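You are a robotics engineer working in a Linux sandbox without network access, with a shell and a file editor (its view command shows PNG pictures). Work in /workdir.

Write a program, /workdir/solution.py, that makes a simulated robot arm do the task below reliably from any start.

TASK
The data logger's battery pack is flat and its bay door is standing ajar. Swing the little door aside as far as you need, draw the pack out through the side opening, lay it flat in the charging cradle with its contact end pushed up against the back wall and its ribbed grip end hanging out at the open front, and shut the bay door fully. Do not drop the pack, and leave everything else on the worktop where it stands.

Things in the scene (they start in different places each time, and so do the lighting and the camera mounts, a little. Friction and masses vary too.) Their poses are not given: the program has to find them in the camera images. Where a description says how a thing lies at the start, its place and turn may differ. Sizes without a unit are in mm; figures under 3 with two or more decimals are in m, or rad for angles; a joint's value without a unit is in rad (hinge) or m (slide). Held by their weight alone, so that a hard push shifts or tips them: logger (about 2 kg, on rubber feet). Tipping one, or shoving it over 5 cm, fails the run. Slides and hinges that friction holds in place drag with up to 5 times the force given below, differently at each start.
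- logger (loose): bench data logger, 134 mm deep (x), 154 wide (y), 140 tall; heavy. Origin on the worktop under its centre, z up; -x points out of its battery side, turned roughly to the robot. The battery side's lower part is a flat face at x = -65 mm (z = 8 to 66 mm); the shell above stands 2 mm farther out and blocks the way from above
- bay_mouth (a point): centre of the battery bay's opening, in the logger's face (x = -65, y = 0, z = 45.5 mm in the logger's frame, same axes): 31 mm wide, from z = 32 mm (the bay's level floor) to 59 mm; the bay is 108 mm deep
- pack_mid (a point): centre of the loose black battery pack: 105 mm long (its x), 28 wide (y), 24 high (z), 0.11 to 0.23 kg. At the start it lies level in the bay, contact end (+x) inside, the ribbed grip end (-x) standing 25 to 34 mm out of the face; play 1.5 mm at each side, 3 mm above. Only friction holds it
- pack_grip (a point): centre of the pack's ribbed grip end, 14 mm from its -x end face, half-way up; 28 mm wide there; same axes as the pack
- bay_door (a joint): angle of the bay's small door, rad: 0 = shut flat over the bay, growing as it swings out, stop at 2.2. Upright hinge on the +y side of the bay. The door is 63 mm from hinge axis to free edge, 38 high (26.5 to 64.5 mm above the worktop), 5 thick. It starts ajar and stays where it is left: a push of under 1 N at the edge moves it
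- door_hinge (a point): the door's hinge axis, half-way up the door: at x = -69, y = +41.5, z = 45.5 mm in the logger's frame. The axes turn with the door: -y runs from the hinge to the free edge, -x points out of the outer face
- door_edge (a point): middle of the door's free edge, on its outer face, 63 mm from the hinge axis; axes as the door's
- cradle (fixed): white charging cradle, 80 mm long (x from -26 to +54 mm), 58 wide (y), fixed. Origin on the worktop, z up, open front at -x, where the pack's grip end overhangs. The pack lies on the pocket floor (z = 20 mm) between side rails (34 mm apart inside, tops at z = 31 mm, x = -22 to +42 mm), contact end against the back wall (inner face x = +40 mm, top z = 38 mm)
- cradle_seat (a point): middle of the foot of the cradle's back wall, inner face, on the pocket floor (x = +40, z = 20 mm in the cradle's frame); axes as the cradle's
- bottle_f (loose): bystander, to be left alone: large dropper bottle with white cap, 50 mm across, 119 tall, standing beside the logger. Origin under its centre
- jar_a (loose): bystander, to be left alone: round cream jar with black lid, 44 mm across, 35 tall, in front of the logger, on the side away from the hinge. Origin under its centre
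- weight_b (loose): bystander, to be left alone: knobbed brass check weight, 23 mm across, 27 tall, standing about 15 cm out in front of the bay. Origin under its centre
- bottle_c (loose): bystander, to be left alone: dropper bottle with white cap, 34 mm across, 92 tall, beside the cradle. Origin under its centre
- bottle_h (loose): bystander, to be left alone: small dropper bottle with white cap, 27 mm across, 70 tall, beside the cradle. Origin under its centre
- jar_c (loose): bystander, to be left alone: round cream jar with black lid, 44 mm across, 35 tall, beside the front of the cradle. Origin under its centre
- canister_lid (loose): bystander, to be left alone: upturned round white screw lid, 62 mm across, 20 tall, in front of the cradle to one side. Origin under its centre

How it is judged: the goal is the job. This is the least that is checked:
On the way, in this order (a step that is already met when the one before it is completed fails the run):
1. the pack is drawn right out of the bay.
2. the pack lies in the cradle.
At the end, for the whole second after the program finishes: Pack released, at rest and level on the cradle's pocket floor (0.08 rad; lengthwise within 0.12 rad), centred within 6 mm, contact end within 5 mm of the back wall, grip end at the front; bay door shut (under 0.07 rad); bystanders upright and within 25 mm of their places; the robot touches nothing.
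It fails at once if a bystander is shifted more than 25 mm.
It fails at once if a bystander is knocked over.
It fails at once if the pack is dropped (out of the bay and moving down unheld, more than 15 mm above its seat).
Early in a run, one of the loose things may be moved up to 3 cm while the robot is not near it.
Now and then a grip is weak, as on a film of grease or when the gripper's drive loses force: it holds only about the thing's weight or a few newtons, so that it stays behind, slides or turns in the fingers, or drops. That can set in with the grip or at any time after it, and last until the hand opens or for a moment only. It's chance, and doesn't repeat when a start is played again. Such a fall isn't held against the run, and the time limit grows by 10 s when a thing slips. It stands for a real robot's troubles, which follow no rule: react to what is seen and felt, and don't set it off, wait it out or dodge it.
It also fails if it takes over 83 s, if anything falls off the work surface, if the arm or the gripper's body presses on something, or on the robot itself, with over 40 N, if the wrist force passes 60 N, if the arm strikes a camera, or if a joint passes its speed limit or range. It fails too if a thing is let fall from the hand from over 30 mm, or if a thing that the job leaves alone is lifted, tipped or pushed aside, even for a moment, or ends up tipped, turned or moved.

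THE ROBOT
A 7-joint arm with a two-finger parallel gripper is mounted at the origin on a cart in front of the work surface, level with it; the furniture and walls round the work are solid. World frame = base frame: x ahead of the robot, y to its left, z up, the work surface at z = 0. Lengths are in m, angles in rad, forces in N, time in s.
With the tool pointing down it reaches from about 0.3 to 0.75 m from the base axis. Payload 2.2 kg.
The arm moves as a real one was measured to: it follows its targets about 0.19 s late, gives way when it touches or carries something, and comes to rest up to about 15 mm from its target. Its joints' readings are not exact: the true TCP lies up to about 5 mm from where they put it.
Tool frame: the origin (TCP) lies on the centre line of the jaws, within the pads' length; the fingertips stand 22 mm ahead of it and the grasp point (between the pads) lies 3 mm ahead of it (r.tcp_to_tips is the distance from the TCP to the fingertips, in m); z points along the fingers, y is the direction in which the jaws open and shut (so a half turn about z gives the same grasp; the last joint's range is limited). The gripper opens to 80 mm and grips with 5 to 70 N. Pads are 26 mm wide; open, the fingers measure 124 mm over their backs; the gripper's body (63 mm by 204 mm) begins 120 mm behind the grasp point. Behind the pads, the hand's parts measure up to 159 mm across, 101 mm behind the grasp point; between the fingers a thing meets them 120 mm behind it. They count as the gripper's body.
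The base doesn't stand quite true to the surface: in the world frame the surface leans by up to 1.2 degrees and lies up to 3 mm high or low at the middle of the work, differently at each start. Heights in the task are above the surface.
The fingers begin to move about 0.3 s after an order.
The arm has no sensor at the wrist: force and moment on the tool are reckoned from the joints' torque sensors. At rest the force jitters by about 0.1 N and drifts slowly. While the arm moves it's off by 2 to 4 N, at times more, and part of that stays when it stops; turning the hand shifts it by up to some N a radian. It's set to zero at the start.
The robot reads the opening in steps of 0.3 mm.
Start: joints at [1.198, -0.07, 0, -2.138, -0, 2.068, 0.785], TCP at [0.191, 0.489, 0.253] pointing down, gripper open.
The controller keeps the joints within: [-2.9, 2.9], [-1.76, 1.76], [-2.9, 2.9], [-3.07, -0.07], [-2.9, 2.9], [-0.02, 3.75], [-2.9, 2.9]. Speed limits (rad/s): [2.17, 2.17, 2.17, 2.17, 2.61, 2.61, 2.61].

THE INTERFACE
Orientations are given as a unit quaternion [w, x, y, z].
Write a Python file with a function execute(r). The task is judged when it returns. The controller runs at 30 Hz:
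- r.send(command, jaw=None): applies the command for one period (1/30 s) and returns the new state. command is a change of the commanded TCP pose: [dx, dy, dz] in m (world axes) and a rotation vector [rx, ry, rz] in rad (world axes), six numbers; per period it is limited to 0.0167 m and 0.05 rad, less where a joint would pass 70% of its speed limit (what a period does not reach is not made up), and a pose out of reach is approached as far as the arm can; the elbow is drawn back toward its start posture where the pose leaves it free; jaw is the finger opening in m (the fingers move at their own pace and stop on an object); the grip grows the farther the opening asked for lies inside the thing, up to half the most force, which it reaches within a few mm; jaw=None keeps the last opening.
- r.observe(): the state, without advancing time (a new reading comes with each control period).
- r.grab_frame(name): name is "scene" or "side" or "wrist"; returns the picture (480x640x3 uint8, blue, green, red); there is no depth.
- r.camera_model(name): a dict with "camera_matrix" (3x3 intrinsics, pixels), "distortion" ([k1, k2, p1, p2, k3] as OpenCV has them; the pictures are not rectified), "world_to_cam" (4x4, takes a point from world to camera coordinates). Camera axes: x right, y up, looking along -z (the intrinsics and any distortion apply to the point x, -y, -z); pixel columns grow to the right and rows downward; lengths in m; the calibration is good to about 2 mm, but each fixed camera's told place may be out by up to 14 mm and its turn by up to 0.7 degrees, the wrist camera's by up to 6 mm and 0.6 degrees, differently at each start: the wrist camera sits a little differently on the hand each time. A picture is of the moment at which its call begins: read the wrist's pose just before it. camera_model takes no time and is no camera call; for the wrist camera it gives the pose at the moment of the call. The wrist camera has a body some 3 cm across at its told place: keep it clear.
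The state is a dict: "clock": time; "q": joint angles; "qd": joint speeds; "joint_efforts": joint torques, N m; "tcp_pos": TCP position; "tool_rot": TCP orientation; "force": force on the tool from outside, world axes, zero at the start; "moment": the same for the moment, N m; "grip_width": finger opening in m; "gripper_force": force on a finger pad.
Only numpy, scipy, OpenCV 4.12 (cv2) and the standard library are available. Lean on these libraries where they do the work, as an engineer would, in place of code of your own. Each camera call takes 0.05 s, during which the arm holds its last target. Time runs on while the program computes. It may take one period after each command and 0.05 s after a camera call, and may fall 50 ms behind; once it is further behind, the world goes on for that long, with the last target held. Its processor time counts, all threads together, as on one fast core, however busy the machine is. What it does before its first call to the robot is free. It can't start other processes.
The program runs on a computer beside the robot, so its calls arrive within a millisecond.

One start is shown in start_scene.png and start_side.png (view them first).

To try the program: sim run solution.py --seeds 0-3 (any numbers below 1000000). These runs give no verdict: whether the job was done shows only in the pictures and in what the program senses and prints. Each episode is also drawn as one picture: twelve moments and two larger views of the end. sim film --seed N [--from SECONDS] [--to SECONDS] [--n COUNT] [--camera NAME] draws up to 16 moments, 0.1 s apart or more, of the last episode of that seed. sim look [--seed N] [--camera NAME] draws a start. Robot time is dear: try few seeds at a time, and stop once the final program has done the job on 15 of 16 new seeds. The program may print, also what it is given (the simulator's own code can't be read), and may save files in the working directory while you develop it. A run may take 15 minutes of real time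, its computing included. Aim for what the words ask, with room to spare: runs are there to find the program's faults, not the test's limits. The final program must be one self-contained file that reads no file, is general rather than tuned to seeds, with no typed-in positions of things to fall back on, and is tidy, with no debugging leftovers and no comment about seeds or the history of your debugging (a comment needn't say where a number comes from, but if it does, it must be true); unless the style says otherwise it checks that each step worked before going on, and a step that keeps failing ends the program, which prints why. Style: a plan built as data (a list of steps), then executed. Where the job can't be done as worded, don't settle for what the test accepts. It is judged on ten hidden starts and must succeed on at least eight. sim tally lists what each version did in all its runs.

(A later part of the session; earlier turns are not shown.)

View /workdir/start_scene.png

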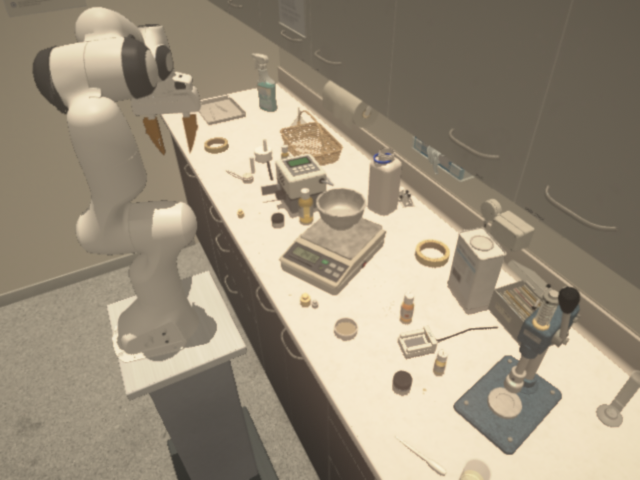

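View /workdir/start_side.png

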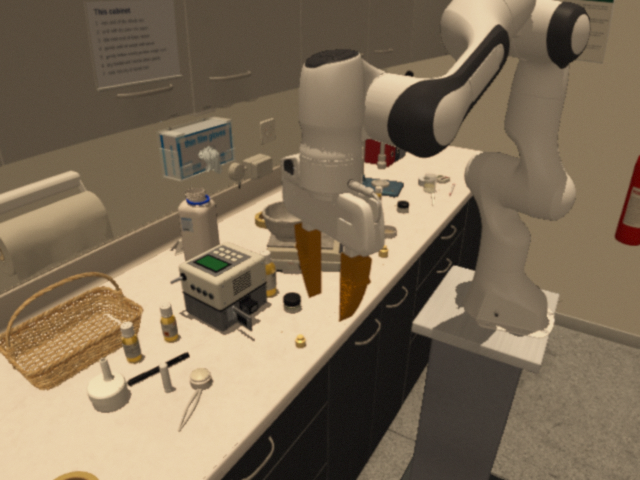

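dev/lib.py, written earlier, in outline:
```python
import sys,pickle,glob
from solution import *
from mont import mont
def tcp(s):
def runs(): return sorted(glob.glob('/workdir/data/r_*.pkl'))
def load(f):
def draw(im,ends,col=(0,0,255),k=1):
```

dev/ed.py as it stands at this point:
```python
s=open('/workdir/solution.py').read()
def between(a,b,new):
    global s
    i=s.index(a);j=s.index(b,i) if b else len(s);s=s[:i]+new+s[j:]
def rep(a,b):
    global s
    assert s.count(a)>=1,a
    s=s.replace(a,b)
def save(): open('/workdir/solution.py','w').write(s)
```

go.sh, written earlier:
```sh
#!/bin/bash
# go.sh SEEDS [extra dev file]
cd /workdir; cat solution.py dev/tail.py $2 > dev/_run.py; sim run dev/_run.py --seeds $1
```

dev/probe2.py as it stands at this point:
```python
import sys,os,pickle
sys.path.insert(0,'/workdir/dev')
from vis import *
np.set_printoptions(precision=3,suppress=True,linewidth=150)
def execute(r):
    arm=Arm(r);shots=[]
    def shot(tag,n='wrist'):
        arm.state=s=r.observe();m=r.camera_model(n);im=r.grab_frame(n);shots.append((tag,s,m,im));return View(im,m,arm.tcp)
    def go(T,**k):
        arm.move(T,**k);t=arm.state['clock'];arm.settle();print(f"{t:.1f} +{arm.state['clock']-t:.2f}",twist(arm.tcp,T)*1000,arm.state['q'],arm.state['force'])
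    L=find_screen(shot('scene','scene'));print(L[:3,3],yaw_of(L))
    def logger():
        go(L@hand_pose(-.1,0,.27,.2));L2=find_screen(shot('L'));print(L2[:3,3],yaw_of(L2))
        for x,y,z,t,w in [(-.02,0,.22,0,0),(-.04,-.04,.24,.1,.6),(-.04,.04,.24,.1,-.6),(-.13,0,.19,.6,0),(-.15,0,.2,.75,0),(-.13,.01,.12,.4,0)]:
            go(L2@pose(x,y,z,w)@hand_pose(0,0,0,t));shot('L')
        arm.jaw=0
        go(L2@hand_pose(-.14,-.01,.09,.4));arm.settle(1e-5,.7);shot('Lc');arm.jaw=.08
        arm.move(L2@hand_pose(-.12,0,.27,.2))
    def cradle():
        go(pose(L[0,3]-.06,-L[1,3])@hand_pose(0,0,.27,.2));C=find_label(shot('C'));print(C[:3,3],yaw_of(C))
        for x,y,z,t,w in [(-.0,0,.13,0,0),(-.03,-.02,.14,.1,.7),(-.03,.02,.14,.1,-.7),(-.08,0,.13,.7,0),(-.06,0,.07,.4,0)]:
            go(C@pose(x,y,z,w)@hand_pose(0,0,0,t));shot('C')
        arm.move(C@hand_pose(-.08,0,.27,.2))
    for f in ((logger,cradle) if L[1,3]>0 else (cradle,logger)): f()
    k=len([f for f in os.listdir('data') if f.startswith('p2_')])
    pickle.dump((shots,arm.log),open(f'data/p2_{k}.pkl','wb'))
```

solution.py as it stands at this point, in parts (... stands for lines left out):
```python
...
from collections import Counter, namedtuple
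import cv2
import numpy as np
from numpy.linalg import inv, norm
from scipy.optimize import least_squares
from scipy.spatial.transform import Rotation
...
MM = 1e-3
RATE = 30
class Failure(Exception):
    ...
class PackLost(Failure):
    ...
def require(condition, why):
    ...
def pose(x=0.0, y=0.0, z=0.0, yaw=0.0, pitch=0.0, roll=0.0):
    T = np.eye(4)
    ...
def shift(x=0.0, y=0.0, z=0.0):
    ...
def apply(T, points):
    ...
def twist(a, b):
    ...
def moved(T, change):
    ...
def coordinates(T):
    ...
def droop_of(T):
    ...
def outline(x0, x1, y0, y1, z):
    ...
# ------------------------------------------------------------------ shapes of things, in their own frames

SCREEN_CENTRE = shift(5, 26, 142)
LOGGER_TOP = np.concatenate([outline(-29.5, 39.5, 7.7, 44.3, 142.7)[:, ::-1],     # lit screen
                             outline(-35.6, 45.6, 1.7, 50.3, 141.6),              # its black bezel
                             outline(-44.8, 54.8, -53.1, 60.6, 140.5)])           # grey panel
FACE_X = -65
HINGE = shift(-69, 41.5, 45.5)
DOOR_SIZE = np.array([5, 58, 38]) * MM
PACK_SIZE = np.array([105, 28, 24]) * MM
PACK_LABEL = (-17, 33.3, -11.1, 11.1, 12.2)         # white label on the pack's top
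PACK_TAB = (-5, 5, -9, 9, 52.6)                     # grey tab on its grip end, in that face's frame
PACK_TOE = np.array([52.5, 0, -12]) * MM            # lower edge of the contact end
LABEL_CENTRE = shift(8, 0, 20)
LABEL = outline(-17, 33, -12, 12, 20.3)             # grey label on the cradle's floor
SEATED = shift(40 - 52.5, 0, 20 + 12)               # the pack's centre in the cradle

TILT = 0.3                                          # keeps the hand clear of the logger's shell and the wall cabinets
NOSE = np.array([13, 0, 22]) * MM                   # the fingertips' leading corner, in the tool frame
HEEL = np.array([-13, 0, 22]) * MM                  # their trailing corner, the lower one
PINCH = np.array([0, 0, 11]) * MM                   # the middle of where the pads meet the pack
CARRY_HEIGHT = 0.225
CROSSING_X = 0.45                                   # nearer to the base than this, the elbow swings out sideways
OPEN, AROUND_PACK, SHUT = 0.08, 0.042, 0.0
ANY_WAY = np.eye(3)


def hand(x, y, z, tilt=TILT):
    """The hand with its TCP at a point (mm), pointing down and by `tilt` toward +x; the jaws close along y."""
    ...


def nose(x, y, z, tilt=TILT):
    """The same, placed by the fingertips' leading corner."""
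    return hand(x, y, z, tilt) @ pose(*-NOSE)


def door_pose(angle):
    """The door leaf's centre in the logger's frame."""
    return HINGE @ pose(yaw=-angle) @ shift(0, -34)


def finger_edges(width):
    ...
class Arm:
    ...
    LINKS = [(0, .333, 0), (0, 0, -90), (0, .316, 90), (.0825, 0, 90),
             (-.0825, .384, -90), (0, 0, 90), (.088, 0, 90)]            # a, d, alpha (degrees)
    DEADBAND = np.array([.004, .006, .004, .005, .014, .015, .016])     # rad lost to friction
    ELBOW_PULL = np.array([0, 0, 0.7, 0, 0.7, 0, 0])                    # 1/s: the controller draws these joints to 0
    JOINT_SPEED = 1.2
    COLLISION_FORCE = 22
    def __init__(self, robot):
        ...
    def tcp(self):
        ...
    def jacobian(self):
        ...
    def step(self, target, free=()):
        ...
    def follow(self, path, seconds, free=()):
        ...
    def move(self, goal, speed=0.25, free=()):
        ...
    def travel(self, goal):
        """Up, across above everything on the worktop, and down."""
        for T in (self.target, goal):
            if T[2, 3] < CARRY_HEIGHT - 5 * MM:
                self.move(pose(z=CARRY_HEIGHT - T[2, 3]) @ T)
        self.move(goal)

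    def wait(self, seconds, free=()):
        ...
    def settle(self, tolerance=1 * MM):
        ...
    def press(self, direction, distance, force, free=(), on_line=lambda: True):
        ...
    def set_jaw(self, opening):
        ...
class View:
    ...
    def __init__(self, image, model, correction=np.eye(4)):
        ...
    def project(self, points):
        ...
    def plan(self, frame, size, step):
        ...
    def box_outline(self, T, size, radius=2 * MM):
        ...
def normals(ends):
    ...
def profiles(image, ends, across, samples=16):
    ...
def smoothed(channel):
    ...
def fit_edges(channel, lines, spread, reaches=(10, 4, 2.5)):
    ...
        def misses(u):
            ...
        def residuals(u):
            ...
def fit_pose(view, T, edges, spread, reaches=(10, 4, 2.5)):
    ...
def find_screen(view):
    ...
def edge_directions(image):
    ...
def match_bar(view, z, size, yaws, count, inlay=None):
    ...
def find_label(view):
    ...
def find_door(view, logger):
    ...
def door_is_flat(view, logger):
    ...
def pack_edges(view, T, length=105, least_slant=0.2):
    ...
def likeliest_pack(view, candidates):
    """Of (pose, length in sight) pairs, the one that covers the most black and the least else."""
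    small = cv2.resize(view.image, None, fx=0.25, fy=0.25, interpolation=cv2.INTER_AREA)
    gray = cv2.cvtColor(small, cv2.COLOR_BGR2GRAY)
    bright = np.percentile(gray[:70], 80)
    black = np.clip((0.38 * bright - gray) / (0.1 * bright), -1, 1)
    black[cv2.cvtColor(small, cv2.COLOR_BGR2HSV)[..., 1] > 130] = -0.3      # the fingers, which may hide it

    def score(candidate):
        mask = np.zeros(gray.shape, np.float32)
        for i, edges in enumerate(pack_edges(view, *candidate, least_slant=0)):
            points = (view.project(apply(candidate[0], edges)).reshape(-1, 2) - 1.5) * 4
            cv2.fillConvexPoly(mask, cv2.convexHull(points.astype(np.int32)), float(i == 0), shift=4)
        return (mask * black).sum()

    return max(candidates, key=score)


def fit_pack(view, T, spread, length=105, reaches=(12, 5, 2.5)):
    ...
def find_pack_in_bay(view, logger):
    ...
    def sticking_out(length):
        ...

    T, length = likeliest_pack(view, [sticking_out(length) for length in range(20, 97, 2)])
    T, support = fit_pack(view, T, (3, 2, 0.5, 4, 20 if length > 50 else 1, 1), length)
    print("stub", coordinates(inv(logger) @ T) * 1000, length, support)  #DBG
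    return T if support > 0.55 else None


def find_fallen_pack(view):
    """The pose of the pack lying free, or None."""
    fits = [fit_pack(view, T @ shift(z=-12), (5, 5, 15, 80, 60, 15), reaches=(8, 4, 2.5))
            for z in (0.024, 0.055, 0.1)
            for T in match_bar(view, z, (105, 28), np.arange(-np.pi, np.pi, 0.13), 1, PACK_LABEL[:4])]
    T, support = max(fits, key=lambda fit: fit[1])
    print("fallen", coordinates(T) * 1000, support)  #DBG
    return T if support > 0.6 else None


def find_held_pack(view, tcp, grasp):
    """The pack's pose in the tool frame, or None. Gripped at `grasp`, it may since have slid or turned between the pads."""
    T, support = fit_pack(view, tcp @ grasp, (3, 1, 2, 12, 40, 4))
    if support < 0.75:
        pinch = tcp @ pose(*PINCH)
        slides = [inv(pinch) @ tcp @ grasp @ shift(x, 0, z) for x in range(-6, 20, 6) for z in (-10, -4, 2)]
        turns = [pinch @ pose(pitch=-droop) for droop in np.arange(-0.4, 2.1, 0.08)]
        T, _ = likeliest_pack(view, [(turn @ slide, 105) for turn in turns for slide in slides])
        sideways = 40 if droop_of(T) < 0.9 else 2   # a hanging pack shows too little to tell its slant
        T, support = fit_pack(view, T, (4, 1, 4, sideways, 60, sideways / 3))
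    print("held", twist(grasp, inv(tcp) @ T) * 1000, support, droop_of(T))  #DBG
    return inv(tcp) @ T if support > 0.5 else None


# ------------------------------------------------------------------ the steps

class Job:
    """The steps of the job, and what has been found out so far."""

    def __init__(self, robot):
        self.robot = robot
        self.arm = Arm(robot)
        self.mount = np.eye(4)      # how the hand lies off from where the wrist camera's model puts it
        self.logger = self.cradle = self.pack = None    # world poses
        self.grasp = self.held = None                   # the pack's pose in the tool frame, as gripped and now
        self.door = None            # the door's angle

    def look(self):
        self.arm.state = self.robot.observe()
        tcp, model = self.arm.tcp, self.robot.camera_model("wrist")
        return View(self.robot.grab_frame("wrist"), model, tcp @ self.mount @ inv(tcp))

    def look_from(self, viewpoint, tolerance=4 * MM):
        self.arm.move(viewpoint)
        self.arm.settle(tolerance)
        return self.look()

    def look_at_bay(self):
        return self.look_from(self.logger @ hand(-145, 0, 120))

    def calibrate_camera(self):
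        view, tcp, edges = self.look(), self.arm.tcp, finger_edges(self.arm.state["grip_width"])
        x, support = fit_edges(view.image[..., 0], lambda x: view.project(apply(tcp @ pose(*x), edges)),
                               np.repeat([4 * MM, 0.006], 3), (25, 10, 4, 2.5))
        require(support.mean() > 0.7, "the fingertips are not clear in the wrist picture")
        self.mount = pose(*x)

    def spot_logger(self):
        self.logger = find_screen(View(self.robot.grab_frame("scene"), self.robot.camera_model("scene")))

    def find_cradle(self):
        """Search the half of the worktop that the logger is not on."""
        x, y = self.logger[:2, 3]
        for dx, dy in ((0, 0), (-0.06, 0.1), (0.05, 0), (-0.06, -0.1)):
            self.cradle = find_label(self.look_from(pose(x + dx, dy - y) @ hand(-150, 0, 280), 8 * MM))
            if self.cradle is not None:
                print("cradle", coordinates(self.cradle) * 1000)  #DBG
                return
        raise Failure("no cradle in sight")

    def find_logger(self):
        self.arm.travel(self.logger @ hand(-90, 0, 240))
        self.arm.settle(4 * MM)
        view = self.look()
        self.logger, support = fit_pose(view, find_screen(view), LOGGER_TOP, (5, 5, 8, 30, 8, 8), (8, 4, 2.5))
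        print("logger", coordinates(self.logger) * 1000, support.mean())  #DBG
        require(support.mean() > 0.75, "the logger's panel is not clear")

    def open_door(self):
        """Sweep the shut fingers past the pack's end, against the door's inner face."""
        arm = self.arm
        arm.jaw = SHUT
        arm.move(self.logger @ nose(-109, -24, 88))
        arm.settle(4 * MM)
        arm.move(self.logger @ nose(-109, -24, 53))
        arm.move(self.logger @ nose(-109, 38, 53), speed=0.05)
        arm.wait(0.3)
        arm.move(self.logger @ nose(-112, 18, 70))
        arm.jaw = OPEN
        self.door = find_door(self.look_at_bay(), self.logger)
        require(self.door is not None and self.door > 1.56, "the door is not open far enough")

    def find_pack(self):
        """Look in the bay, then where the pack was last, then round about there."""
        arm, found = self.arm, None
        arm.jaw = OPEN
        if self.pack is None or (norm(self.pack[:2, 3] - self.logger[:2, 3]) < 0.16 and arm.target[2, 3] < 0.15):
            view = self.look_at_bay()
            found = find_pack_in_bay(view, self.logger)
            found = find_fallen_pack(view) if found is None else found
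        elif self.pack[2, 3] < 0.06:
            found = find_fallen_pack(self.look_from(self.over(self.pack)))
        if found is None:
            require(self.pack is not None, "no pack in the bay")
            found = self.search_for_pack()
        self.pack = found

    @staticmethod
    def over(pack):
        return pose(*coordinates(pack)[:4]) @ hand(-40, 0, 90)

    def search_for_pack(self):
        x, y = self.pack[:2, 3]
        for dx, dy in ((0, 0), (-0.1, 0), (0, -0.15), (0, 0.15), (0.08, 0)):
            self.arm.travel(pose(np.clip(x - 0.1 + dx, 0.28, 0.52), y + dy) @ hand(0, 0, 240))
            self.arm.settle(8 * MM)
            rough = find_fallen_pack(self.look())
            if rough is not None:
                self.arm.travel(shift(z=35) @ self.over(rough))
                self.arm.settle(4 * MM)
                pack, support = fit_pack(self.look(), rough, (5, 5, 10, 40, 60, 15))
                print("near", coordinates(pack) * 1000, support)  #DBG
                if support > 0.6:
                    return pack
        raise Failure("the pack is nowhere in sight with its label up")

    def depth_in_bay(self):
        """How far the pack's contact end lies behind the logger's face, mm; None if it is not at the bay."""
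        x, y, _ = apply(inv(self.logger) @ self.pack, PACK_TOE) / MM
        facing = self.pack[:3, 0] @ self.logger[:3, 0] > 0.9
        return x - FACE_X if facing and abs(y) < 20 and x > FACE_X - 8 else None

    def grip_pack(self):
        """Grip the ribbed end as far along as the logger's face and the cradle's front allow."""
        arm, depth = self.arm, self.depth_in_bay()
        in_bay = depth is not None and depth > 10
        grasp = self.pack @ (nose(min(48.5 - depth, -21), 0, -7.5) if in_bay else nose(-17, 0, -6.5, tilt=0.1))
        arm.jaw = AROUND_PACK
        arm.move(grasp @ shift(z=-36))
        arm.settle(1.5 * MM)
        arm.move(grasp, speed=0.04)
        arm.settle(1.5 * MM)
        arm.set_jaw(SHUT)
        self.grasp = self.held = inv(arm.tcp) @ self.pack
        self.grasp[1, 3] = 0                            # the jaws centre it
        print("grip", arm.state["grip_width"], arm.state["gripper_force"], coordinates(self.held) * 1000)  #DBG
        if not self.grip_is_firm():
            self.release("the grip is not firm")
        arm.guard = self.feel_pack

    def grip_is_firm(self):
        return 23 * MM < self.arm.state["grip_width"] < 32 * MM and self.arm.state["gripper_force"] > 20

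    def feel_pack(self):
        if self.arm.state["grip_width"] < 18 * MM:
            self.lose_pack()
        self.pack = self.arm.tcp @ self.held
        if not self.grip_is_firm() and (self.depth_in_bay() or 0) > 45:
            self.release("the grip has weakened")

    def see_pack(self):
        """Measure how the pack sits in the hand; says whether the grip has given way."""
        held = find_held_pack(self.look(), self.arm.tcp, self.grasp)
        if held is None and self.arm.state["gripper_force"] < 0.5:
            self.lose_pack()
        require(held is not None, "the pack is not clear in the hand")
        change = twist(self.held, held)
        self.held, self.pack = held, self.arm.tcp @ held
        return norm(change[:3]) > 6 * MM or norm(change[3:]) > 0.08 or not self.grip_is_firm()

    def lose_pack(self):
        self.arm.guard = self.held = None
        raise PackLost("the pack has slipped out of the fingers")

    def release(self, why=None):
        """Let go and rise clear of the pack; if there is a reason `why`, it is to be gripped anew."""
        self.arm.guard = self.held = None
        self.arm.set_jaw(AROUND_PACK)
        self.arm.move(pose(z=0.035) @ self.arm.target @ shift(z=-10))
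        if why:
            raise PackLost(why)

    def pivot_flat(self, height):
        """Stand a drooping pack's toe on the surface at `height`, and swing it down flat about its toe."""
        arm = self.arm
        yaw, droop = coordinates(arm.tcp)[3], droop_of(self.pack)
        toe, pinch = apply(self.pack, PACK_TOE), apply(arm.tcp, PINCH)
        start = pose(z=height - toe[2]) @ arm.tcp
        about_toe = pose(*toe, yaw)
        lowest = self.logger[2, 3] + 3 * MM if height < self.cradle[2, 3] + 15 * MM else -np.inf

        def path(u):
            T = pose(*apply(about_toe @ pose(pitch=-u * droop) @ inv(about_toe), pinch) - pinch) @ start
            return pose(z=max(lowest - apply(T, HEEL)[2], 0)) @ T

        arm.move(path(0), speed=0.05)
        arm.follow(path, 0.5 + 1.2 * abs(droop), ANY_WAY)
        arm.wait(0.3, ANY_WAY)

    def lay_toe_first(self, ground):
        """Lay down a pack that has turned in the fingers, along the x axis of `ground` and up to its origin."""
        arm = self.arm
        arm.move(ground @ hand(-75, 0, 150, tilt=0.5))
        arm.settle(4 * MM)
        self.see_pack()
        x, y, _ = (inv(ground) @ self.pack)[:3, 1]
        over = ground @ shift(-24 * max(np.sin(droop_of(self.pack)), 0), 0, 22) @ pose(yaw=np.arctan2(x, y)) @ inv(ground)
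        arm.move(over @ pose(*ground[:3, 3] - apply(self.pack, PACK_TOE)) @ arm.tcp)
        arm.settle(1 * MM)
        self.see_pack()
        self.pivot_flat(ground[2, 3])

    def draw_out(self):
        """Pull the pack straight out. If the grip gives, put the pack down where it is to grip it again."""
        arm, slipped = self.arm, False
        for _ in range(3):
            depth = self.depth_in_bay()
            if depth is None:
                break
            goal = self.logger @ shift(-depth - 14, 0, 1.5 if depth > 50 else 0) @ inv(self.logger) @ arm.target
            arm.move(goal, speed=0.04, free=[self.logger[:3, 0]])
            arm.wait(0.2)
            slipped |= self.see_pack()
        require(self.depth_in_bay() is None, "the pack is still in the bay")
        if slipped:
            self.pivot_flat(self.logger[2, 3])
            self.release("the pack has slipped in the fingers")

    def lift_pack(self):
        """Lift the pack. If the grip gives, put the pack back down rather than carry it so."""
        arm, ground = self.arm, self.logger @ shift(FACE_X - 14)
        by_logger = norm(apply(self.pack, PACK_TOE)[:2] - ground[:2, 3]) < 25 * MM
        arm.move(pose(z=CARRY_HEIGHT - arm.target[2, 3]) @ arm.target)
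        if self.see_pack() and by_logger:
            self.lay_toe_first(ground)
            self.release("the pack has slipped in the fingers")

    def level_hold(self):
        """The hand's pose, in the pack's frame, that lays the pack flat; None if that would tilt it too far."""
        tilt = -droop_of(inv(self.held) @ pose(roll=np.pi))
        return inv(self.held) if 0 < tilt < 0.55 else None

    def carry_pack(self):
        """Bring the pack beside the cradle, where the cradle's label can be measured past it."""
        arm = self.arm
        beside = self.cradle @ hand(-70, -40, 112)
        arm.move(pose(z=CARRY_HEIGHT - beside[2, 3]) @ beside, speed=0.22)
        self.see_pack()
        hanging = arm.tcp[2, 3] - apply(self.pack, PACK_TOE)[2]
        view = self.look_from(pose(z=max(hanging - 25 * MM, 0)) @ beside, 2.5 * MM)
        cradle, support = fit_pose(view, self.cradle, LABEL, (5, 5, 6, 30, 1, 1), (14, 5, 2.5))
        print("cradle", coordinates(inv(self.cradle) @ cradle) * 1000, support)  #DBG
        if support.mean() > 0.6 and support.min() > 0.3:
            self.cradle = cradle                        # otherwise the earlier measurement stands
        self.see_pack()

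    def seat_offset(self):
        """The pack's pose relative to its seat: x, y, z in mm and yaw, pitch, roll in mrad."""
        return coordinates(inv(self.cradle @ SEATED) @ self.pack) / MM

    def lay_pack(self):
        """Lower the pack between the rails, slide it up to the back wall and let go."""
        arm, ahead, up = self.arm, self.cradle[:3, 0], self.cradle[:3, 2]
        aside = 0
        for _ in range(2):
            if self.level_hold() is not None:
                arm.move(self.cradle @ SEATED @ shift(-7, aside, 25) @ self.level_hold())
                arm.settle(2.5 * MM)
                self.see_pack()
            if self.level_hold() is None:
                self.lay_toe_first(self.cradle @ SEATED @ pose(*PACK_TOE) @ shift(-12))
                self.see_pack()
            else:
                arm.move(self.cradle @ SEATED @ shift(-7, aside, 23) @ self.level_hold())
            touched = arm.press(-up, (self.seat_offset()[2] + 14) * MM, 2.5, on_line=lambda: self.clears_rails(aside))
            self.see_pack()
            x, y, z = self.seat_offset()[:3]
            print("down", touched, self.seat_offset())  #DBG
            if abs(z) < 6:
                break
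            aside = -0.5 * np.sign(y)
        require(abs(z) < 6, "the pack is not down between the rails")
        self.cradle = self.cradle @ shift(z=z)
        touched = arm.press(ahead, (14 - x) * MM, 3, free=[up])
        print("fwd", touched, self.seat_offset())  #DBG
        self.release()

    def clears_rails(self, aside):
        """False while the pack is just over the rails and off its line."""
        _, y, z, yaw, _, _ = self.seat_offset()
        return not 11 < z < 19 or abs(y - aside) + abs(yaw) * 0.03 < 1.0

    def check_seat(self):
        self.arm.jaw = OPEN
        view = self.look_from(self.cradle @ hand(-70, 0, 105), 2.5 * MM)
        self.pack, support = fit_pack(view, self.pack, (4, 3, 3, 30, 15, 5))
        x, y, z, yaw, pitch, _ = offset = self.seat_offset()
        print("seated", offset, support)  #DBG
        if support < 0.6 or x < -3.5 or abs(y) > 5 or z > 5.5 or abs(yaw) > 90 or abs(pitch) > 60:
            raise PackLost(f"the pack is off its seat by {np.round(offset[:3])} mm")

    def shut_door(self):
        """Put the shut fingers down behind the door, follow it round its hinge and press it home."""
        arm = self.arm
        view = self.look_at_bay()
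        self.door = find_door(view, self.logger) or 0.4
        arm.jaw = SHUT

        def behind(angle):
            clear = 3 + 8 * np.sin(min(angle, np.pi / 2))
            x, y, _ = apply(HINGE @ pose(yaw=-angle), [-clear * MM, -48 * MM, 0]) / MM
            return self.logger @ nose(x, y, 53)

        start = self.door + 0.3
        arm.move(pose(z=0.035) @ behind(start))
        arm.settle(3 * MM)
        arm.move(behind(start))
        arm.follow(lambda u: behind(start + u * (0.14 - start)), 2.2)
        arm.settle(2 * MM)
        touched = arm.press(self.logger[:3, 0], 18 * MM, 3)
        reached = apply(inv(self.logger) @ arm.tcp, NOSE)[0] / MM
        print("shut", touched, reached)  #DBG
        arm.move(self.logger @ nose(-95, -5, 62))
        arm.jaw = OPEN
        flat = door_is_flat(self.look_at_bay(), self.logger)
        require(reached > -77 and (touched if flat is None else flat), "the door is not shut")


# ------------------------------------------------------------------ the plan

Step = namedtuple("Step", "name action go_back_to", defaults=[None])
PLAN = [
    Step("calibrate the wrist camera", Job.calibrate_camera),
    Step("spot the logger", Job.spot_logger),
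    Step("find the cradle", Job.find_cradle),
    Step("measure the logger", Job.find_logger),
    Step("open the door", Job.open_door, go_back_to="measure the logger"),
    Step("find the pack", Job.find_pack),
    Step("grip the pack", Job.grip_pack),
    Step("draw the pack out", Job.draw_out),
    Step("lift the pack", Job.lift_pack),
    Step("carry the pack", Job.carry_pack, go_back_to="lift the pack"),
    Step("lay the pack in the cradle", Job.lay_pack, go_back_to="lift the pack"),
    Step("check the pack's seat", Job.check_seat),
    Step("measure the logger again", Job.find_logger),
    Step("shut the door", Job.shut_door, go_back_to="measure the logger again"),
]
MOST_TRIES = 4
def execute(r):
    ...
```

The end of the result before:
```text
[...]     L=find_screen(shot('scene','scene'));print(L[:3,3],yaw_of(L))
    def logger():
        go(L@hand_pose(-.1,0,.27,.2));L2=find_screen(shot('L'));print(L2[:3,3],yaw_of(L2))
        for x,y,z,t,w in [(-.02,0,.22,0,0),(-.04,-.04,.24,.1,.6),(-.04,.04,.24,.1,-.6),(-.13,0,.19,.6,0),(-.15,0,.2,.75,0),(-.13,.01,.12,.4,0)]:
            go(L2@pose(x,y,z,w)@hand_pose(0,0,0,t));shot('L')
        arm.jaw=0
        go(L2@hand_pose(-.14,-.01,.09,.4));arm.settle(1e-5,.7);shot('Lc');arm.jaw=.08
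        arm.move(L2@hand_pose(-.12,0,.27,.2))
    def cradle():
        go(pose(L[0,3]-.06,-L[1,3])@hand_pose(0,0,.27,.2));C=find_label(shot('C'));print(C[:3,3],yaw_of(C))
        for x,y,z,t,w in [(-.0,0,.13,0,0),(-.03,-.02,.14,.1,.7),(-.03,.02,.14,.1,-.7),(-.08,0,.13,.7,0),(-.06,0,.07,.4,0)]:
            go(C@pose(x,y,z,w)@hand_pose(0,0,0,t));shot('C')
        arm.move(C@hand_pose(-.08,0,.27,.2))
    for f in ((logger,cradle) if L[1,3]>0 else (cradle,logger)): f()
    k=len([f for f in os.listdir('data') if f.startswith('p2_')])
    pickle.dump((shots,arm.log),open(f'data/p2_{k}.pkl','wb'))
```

```bash
cd /workdir && python3 - <<'E'
import sys;sys.path.insert(0,'dev')
from lib import *
import pickle,glob
for f in sorted(glob.glob('data/*.pkl')):
    if '/r_' in f: continue
    d=pickle.load(open(f,'rb'))
    print(f,type(d), [ (x[0] if isinstance(x,(tuple,list)) and isinstance(x[0],str) else type(x)) for x in (d[0] if isinstance(d,tuple) else d)][:8])
E
cat dev/probe0.py
```

View /workdir/start_side.png

```text
data/p1_0.pkl <class 'tuple'> ['scene', 'side', 'wrist', 'wrist', 'scene', 'side', 'wrist', 'wrist']
data/p1_1.pkl <class 'tuple'> ['scene', 'side', 'wrist', 'wrist', 'scene', 'side', 'wrist', 'wrist']
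data/p2_0.pkl <class 'tuple'> ['scene', 'C', 'C', 'C', 'C', 'C', 'C', 'L']
import numpy as np, cv2
np.set_printoptions(precision=4,suppress=True,linewidth=150)
def execute(r):
    s=r.observe(); print(s); print(r.tcp_to_tips, [a for a in dir(r) if not a.startswith('_')])
    for n in ("scene","side","wrist"):
        m=r.camera_model(n); print(n,m); print(np.linalg.inv(m['world_to_cam']))
    import os; print(os.getcwd())
```

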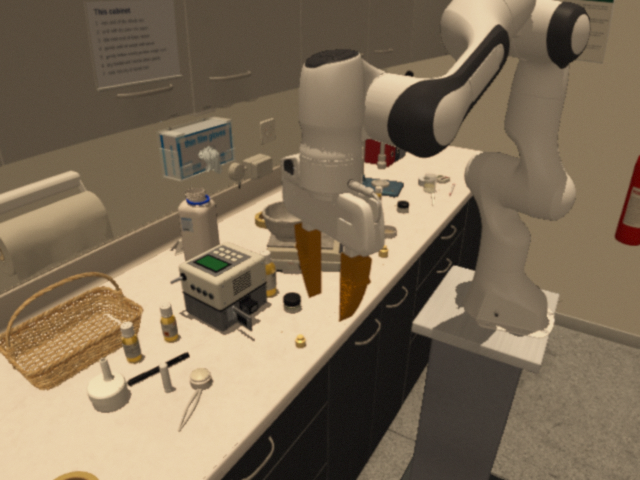

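```bash
cd /workdir && python3 - <<'E'
import sys;sys.path.insert(0,'dev')
from lib import *
d=pickle.load(open('data/p1_0.pkl','rb'))[0]
out=[]
for e in d[:2]:
    m=[x for x in e if isinstance(x,dict) and 'camera_matrix' in x][0];im=[x for x in e if isinstance(x,np.ndarray) and x.ndim==3][0]
    v=View(im,m);I=np.clip(v.image.astype(float)*1.8,0,255).astype(np.uint8);print(v.eye)
    I=cv2.resize(I,None,fx=1.5,fy=1.5)
    for x,z,c in((.6,.45,(0,0,255)),(.6,.5,(0,255,0)),(.6,.55,(255,0,0))):
        P=v.project(np.array([[x,y,z] for y in np.arange(-.6,.7,.1)]))
        for p in P: cv2.circle(I,tuple((p*1.5).astype(int)),2,c,-1)
    out.append(I)
cv2.imwrite('pics/a.png',np.hstack(out))
E
```

View /workdir/pics/a.png

```text
[ 0.02 -0.91  0.93]
[-0.13  1.02  0.69]
```

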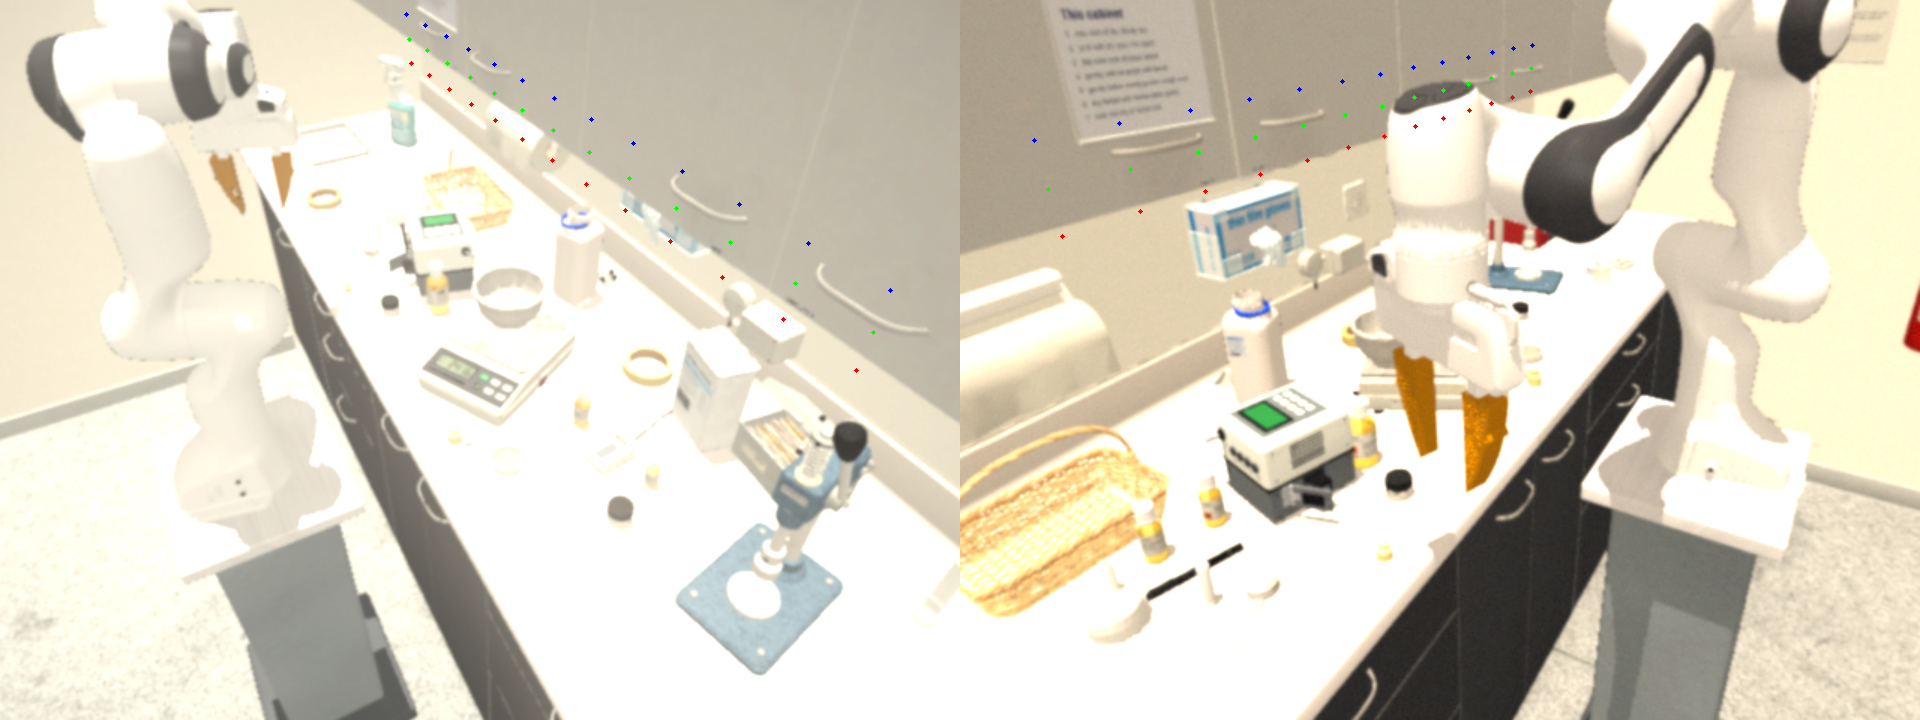

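```bash
cd /workdir && cp solution.py dev/sol_v10.py && cat > dev/e1.py <<'E'
import sys;sys.path.insert(0,'/workdir/dev')
from ed import *
rep('''CARRY_HEIGHT = 0.225
''','''WRIST = np.array([0, 0, -330]) * MM
CARRY_HEIGHT = 0.225
HIGH_REACH, LOW_REACH = 0.47, 0.54                  # the wrist's farthest x in front of the wall cabinets, and under them
''')
rep('''def door_pose(angle):''','''def overhead(T):
    """The hand raised to carrying height, and drawn back if its wrist would meet the wall cabinets there."""
    return pose(min(HIGH_REACH - apply(T, WRIST)[0], 0), 0, max(CARRY_HEIGHT - T[2, 3], 0)) @ T


def door_pose(angle):''')
rep('''                self.move(pose(z=CARRY_HEIGHT - T[2, 3]) @ T)
''','''                self.move(overhead(T))
''')
rep("arm.move(pose(z=CARRY_HEIGHT - arm.target[2, 3]) @ arm.target)","arm.move(overhead(arm.target))")
rep("arm.move(pose(z=CARRY_HEIGHT - beside[2, 3]) @ beside, speed=0.22)","arm.move(overhead(beside), speed=0.22)")
rep('''            cv2.fillConvexPoly(mask, cv2.convexHull(points.astype(np.int32)), float(i == 0), shift=4)
''','''            cv2.fillConvexPoly(mask, cv2.convexHull(points.astype(np.int32)), -0.5 if i else 1, shift=4)
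''')
rep('''"""Of (pose, length in sight) pairs, the one that covers the most black and the least else."""''',
    '''"""Of (pose, length in sight) pairs, the one whose black and light parts match the picture best."""''')
between('def find_fallen_pack','# ------------------------------------------------------------------ the steps','''def fit_fallen_pack(view, T):
    """The same for a pack lying free, which counts only if its label shows."""
    T, support = fit_pack(view, T, (5, 5, 12, 70, 60, 15), reaches=(9, 4, 2.5))
    _, label = fit_pose(view, T, outline(*PACK_LABEL)[:, ::-1], np.ones(6), (2.5,))
    return T, min(support, label.mean())


def find_fallen_pack(view):
    """The pose of the pack lying free with its label up, or None."""
    fits = [fit_fallen_pack(view, T @ shift(z=-12))
            for z in (0.024, 0.055, 0.1)
            for T in match_bar(view, z, (105, 28), np.arange(-np.pi, np.pi, 0.13), 1, PACK_LABEL[:4])]
    T, support = max(fits, key=lambda fit: fit[1])
    print("fallen", coordinates(T) * 1000, support)  #DBG
    return T if support > 0.6 else None


def find_held_pack(view, tcp, grasp, last):
    """The pack's pose in the tool frame, or None. It was gripped at `grasp` and has since been seen at `last`."""
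    def fit(T):
        sideways = 40 if droop_of(T) < 0.9 else 2   # a hanging pack shows too little to tell its slant
        return fit_pack(view, T, (4, 1, 4, sideways, 60, sideways / 3))

    T, support = fit_pack(view, tcp @ grasp, (3, 1, 2, 12, 40, 4))
    if support < 0.75:
        pinch = tcp @ pose(*PINCH)
        slides = [inv(pinch) @ tcp @ grasp @ shift(x, 0, z) for x in range(-12, 20, 6) for z in (-10, -4, 2)]
        turns = [pinch @ pose(pitch=-droop) for droop in np.arange(-0.4, 2.1, 0.08)]
        T, _ = likeliest_pack(view, [(turn @ slide, 105) for turn in turns for slide in slides])
        T, support = max(fit(T), fit(tcp @ last), key=lambda result: result[1])
    print("held", twist(grasp, inv(tcp) @ T) * 1000, support, droop_of(T))  #DBG
    return inv(tcp) @ T if support > 0.5 else None


''')
rep("self.arm.tcp, self.grasp)","self.arm.tcp, self.grasp, self.held)")
rep("return pose(*coordinates(pack)[:4]) @ hand(-40, 0, 90)","return pose(*pack[:3, 3]) @ hand(-40, 0, 100)")
rep("self.arm.travel(shift(z=35) @ self.over(rough))","self.arm.travel(shift(z=25) @ self.over(rough))")
rep("fit_pack(self.look(), rough, (5, 5, 10, 40, 60, 15))","fit_fallen_pack(self.look(), rough)")
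rep('''        in_bay = depth is not None and depth > 10
        grasp = self.pack @ (nose(min(48.5 - depth, -21), 0, -7.5) if in_bay else nose(-17, 0, -6.5, tilt=0.1))
        arm.jaw = AROUND_PACK
        arm.move(grasp @ shift(z=-36))
''','''        if depth is not None and depth > 10:
            grasp = self.pack @ nose(min(48.5 - depth, -21), 0, -7.5)
        elif norm(self.seat_offset()[:2]) < 15:
            grasp = self.pack @ nose(-21, 0, -7.5)
        else:                                           # on the worktop, only a steep hand gets a deep grip
            grasp = self.pack @ nose(-17, 0, -5.5, tilt=0.15)
        require(apply(grasp, WRIST)[0] < LOW_REACH, "the pack's grip end lies too far under the wall cabinets")
        arm.jaw = AROUND_PACK
        far_turn = norm(twist(arm.target, grasp)[3:]) > 0.7
        (arm.travel if far_turn else arm.move)(grasp @ shift(z=-36))
''')
between("    def pivot_flat","    def draw_out",'''    def swing(self, turn, toe_shift):
        """Move the pads round the pack's toe by `turn`, so that the pack turns between them, and shift the toe too."""
        arm, start = self.arm, self.arm.tcp
        toe, table = apply(self.pack, PACK_TOE), self.logger[2, 3]
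        lever = apply(start, PINCH) - toe
        on_cradle = norm(toe[:2] - self.cradle[:2, 3]) < 60 * MM
        lowest = (self.cradle[2, 3] if on_cradle else table) + 3 * MM

        def path(u):
            T = pose(*Rotation.from_rotvec(u * turn * start[:3, 1]).apply(lever) - lever + toe_shift(u)) @ start
            return pose(z=max(lowest - apply(T, HEEL)[2], 0)) @ T

        arm.follow(path, 0.7 + 1.2 * abs(turn), ANY_WAY)
        arm.wait(0.3, ANY_WAY)

    def pivot_flat(self, ground):
        """Stand a drooping pack on its toe and swing it down flat, its toe ending at the origin of `ground`."""
        up = ground[:3, 2]
        self.arm.press(-up, (apply(self.pack, PACK_TOE) - ground[:3, 3]) @ up + 10 * MM, 2)
        self.see_pack()
        if droop_of(self.pack) > 0.9:                   # a steep pack's toe skids unless it is leant on
            self.swing(droop_of(self.pack) - 0.6, lambda u: -4 * MM * up * min(10 * u, 1))
            self.see_pack()
        short = (ground[:3, 3] - apply(self.pack, PACK_TOE)) * [1, 1, 0]
        self.swing(droop_of(self.pack), lambda u: u * u * short)

    def lay_toe_first(self, ground):
        """Lay down a pack that has turned in the fingers, along the x axis of `ground` and up to its origin."""
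        arm = self.arm
        arm.move(ground @ hand(-75, 0, 150, tilt=0.4))
        arm.settle(4 * MM)
        self.see_pack()
        x, y, _ = (inv(ground) @ self.pack)[:3, 1]
        over = ground @ shift(-24 * max(np.sin(droop_of(self.pack)), 0), 0, 20) @ pose(yaw=np.arctan2(x, y))
        arm.move(over @ inv(ground) @ pose(*ground[:3, 3] - apply(self.pack, PACK_TOE)) @ arm.tcp)
        arm.settle(1 * MM)
        self.pivot_flat(ground)

''')
rep("self.pivot_flat(self.logger[2, 3])","self.pivot_flat(self.logger @ BEFORE_BAY)")
rep("self.logger @ shift(FACE_X - 14)","self.logger @ BEFORE_BAY")
rep('''HINGE = shift''','''BEFORE_BAY = shift(FACE_X - 14)                     # where the drawn pack's toe is put down if need be
HINGE = shift''')
rep('''(self.seat_offset()[2] + 14) * MM, 2.5, on_line=lambda: self.clears_rails(aside))
            self.see_pack()
            x, y, z = self.seat_offset()[:3]
''','''(self.seat_offset()[2] + 11) * MM, 2.5, on_line=lambda: self.clears_rails(aside))
            if self.see_pack() and self.seat_offset()[4] < -50:     # a weak grip has let the toe tip up
                arm.move(pose(*-25 * MM * droop_of(self.pack) * up) @ arm.target)
                arm.wait(0.2)
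                self.see_pack()
            x, y, z = self.seat_offset()[:3]
''')
rep('''            if abs(z) < 6:
''','''            if z < 6:
''')
rep('require(abs(z) < 6, "the','require(-13 < z < 6, "the')
rep('Step("grip the pack", Job.grip_pack),','Step("grip the pack", Job.grip_pack, go_back_to="find the pack"),')
save()
E
python3 dev/e1.py && cat > dev/t_held.py <<'E'
import sys,io,contextlib,time;sys.path.insert(0,'/workdir/dev')
from lib import *
import sol_v10 as old, solution as new
def q(f,*a):
    b=io.StringIO()
    with contextlib.redirect_stdout(b): t=time.process_time();T=f(*a);t=time.process_time()-t
    return T,b.getvalue().split()[-2:],t
for f in runs()[-20:]:
    try: vs,_=load(f)
    except Exception: continue
    for v in vs:
        j=v.j
        if j.get('held') is not None and j.get('grasp') is not None:
            a=q(old.find_held_pack,v,v.tcp,j['grasp']);b=q(new.find_held_pack,v,v.tcp,j['grasp'],j['held'])
            d=lambda r:(round(float(r[1][0]),2),round(float(r[1][1]),2))
            if d(a)!=d(b) or d(b)[0]<.7: print(f[-9:],round(v.s['clock'],1),d(a),d(b),round(b[2],2))
        elif v.n=='wrist' and j['logger'] is not None and j.get('door') and j['pack'] is None:
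            a=q(old.find_pack_in_bay,v,j['logger']);b=q(new.find_pack_in_bay,v,j['logger'])
            if b[0] is None or a[0] is None or norm(a[0]-b[0])>5e-4: print('stub',f[-9:],a[1],b[1])
E
python3 dev/t_held.py
```

```text
_9e9b.pkl 25.4 (0.94, 1.38) (0.91, 1.38) 0.16
_9e9b.pkl 27.8 (0.87, 1.32) (0.97, 1.38) 0.15
_9e9b.pkl 44.0 (0.83, 1.4) (0.72, 1.26) 0.15
_9e9b.pkl 45.1 (0.89, 1.59) (0.99, 1.59) 0.15
_9e9b.pkl 46.2 (0.83, 1.61) (0.9, 1.61) 0.15
_9e9b.pkl 50.0 (1.0, 1.54) (0.83, 1.4) 0.15
_9e9b.pkl 53.4 (0.63, 1.31) (0.98, 1.18) 0.15
_9e9b.pkl 55.6 (0.3, 1.88) (0.29, 1.89) 0.15
_9e9b.pkl 57.4 (0.3, 1.92) (0.31, 1.92) 0.15
_9e9b.pkl 57.5 (0.32, 1.92) (0.32, 1.92) 0.15
_9e9b.pkl 57.7 (0.31, 1.93) (0.3, 1.87) 0.15
_9e9b.pkl 57.9 (0.29, 1.92) (0.3, 1.92) 0.15
_4492.pkl 23.7 (0.3, 0.22) (0.98, 0.87) 0.14
_4492.pkl 24.9 (0.96, 0.86) (0.97, 0.86) 0.14
_4492.pkl 32.6 (0.65, 1.64) (0.97, 1.54) 0.14
_4492.pkl 36.1 (0.97, 1.06) (0.96, 1.06) 0.15
_4492.pkl 38.3 (0.31, 1.92) (0.85, 0.41) 0.15
_4492.pkl 40.0 (0.32, 1.91) (0.88, 0.4) 0.15
_4492.pkl 40.2 (0.34, 1.87) (0.88, 0.4) 0.15
_4492.pkl 40.4 (0.35, 1.85) (0.76, 0.41) 0.15
```

```bash
cd /workdir && cat > dev/e1.py <<'E'
import sys;sys.path.insert(0,'/workdir/dev')
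from ed import *
rep('''        toe, table = apply(self.pack, PACK_TOE), self.logger[2, 3]
        lever = apply(start, PINCH) - toe
        on_cradle = norm(toe[:2] - self.cradle[:2, 3]) < 60 * MM
        lowest = (self.cradle[2, 3] if on_cradle else table) + 3 * MM
''','''        lever = apply(start, PINCH) - apply(self.pack, PACK_TOE)
        worktop = min(self.logger, self.cradle, key=lambda thing: norm(thing[:2, 3] - start[:2, 3]))[2, 3]
''')
rep("max(lowest - apply(T, HEEL)[2], 0)","max(worktop + 3 * MM - apply(T, HEEL)[2], 0)")
save()
E
python3 dev/e1.py; rm -rf dev/claim_*; echo '[[5.2,99,0.0277,1],[5.3,0.5,0.0278,1],[9.5,99,0.0277,1],[2.6,99,0.0277,1]]' > dev/faults.json; dev/go.sh 31-34 dev/fault.py | grep -v -E "calibrate|spot the|qmin|^    logger|true force"
```

```text
seed 31: ran (27.37 s, 0.86 s of it while the program computed)
  peaks (forces smoothed over 0.04 s; joint_speed as a share of its limit): {'wrist_N': 16.62, 'joint_speed': 0.44}
  printed:
    data/r_1799216679.543_7b85.pkl
      0.0 s  find the cradle
    cradle [ 617.31  308.25   15.34 -160.56   -0.2    -0.01]
      5.9 s  measure the logger
      8.9 s  open the door
    door 1.740000000000001 0.2788681291735931
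     14.6 s  find the pack
    stub [-44.58   1.74  44.25   0.94   0.14  -0.07] 29 1.0
     14.8 s  grip the pack
    grip 0.026025 34.99705485999584 [  37.82    0.     20.77   -0.83 -301.3  3139.47]
     18.2 s  draw the pack out
    FAULT [5.2, 99, 0.0277, 1] 18.2
    held [ 1.18 -0.2  -3.05  1.1  31.98 -1.16] 0.8640188434063969 -0.04355115419943133
     20.6 s  lift the pack
    held [ 0.64 -0.15 -2.09  0.9   7.17 -1.73] 0.9017095564726479 -0.0287656544460535
     22.1 s  carry the pack
    held [  -44.11     1.32    33.54     0.15 -1550.69    -0.13] 0.14228367356975946 1.5417088802981402
     25.0 s  failed: the pack is not clear in the hand
     25.0 s  lift the pack
    held [ 2.25  0.54  6.41 -0.57 25.12 11.46] 0.14617844361955248 -0.020528236862278147
     25.2 s  failed: the pack is not clear in the hand
     25.2 s  lift the pack
    held [ 2.15  0.02 -4.17  0.   91.84 -0.74] 0.13960830300889246 -0.08550562863688371
     25.4 s  failed: the pack is not clear in the hand
     25.4 s  lift the pack
    held [ 1.43  0.58  5.97 -1.15  5.82 11.38] 0.1539689504170738 -0.0006860433215743722
     25.7 s  failed: the pack is not clear in the hand
     25.7 s  lift the pack
    held [  1.51  -0.54   0.58   4.39 -12.7  -13.93] 0.16178090282805718 0.016910161359796373
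     25.9 s  failed: the pack is not clear in the hand
    Giving up: could not lift the pack in 4 tries: the pack is not clear in the hand.
seed 32: ran (57.75 s, 0.05 s of it while the program computed)
  peaks (forces smoothed over 0.04 s; joint_speed as a share of its limit): {'wrist_N': 3.02, 'joint_speed': 0.29}
  printed:
    data/r_1799216679.571_f1a4.pkl
      0.0 s  find the cradle
    cradle [486.6  301.35   9.73 103.37  -0.02  -0.  ]
      2.6 s  measure the logger
      5.6 s  open the door
    door 1.8800000000000012 0.3494089091537935
     11.3 s  find the pack
    stub [-43.37   1.29  44.36   1.25   0.24  -0.09] 27 1.0
     11.5 s  grip the pack
    grip 0.026025 34.95826452970505 [  37.83    0.     21.45    0.87 -301.07 3141.19]
     16.5 s  draw the pack out
    FAULT [5.3, 0.5, 0.0278, 1] 16.5167
    held [  -1.06   -0.09    0.68    1.58 -106.02   -4.02] 0.9323462966280978 0.10000261035521786
    held [ -0.57  -0.08   0.     0.78 -62.64  -4.02] 0.9204893003958725 0.04895383834962075
     24.4 s  failed: the pack has slipped in the fingers
     24.4 s  find the pack
    stub [-44.02  -0.25  43.47   2.03   0.11  -0.22] 27 0.5543137816293107
     25.6 s  grip the pack
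    grip 0.000347 0.0038255301365097694 [  37.98    0.     21.26    0.82 -300.85 3141.25]
     31.7 s  failed: the grip is not firm
     31.7 s  find the pack
    stub [-44.02   0.1   43.54  -0.64   0.11  -0.17] 25 0.6005356613598491
     32.8 s  grip the pack
    grip 0.000347 1.8385345329496872e-10 [   37.53     0.      21.31     0.91  -301.17 -3141.46]
     40.0 s  failed: the grip is not firm
     40.0 s  find the pack
    stub [-43.9   -0.11  43.55   0.59   0.1   -0.13] 27 0.5556513445672612
     41.0 s  grip the pack
    grip 0.000347 0.0 [   37.61     0.      21.34     0.96  -301.14 -3141.51]
     48.2 s  failed: the grip is not firm
     48.2 s  find the pack
    stub [-43.9   -0.11  43.52   0.21   0.1   -0.13] 27 0.5556621484334126
     49.3 s  grip the pack
    grip 0.000347 9.583091969706664e-12 [   37.59     0.      21.35     0.88  -301.15 -3141.51]
     56.5 s  failed: the grip is not firm
    Giving up: could not grip the pack in 4 tries: the grip is not firm.
seed 33: ran (46.68 s, 0.06 s of it while the program computed)
  peaks (forces smoothed over 0.04 s; joint_speed as a share of its limit): {'wrist_N': 5.35, 'joint_speed': 0.3}
  printed:
    data/r_1799216679.804_d1c1.pkl
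      0.0 s  find the cradle
    cradle [489.21 373.8    1.73  38.16  -0.02   0.  ]
      2.6 s  measure the logger
      5.5 s  open the door
    door 1.7800000000000011 0.31568414837577413
     10.9 s  find the pack
    stub [-43.3    1.12  44.45   1.16   0.18  -0.03] 27 0.9809409743086833
     11.1 s  grip the pack
    grip 0.026025 34.98455409617666 [  38.15    0.     21.28    0.41 -300.58 3141.1 ]
     16.1 s  draw the pack out
    FAULT [9.5, 99, 0.0277, 1] 16.0917
    held [-0.16 -0.28 -2.84  1.69  7.45 -6.04] 0.9045824085530325 0.0016768591574364438
     18.5 s  lift the pack
    held [-0.12 -0.23 -2.92  1.58  0.36 -6.89] 0.8886931106809565 -0.002349553930186933
     20.1 s  carry the pack
    held [-0.19 -0.14 -2.76  0.91  4.4  -7.91] 0.9045848293737019 -0.0079482641853106
    cradle [-4.02  1.87 -1.71  0.79  0.02  0.01] [1. 1. 1. 1.]
    held [-0.17 -0.12 -2.79  1.89  6.13 -7.67] 0.9045833874771997 -0.006988239794731287
     24.9 s  lay the pack in the cradle
    held [ -0.33  -0.19  -2.62   2.53 -19.04  -9.23] 0.9523015310630171 0.02450950254624371
    held [-0.04 -0.08 -2.99  2.62 17.26 -6.04] 1.0 -0.04106639152655903
    down True [ -5.35   1.4   -1.25  -3.4  -41.06   6.15]
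    fwd True [ -1.07  -1.28   0.2   -3.19 -34.47  -1.04]
     31.3 s  check the pack's seat
    seated [ 0.4  -0.94  1.27 -6.62  8.32 -1.91] 1.0
     32.3 s  measure the logger again
     36.8 s  shut the door
    door 1.8000000000000012 0.28333694698465456
    shut True -73.5010566290353
    flat [-1.54 -0.   -1.73  3.14 -0.21  0.01] [1. 1.]
    The pack is in the cradle and the door is shut.
seed 34: ran (23.33 s, 0.58 s of it while the program computed)
  peaks (forces smoothed over 0.04 s; joint_speed as a share of its limit): {'wrist_N': 3.17, 'joint_speed': 0.31}
  printed:
    data/r_1799216679.853_2827.pkl
      0.0 s  find the cradle
    cradle [ 520.29 -280.91   -2.7   224.22    0.03   -0.02]
      3.8 s  measure the logger
      7.3 s  open the door
    door 1.7800000000000011 0.28516808277858946
     12.7 s  find the pack
    stub [-38.13   2.52  45.2    0.63   0.07  -0.06] 23 0.9327374333393225
     13.0 s  grip the pack
    grip 0.026025 34.98174770700132 [   44.48     0.      22.68     0.45  -300.03 -3140.77]
     17.1 s  draw the pack out
    FAULT [2.6, 99, 0.0277, 1] 17.1
    held [-2.93  0.3  -1.28 -1.16 11.38  8.06] 0.911028750645891 -0.014731836731186297
     19.7 s  lift the pack
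    held [ -19.82   -0.24    9.92    2.27 -160.74    1.06] 0.32668568413296817 0.15176062061020648
     21.2 s  failed: the pack is not clear in the hand
     21.2 s  lift the pack
    held [ -20.59    0.01   11.95   -6.08 -174.62    1.08] 0.3510997744212872 0.16513147906915832
     21.4 s  failed: the pack is not clear in the hand
     21.4 s  lift the pack
    held [ -20.33   -0.27   11.38    1.5  -168.73   -1.03] 0.34267906500121403 0.1603068591577198
     21.6 s  failed: the pack is not clear in the hand
     21.6 s  lift the pack
    held [ -20.36   -0.32   11.72    3.11 -164.21   -2.19] 0.33940996528816614 0.1560771782159308
     21.8 s  failed: the pack is not clear in the hand
    Giving up: could not lift the pack in 4 tries: the pack is not clear in the hand.
seed 31 drawn, picture: /workdir/pics/film_46_31.png
seed 32 drawn, picture: /workdir/pics/film_46_32.png
seed 33 drawn, picture: /workdir/pics/film_46_33.png
seed 34 drawn, picture: /workdir/pics/film_46_34.png
4 run
```

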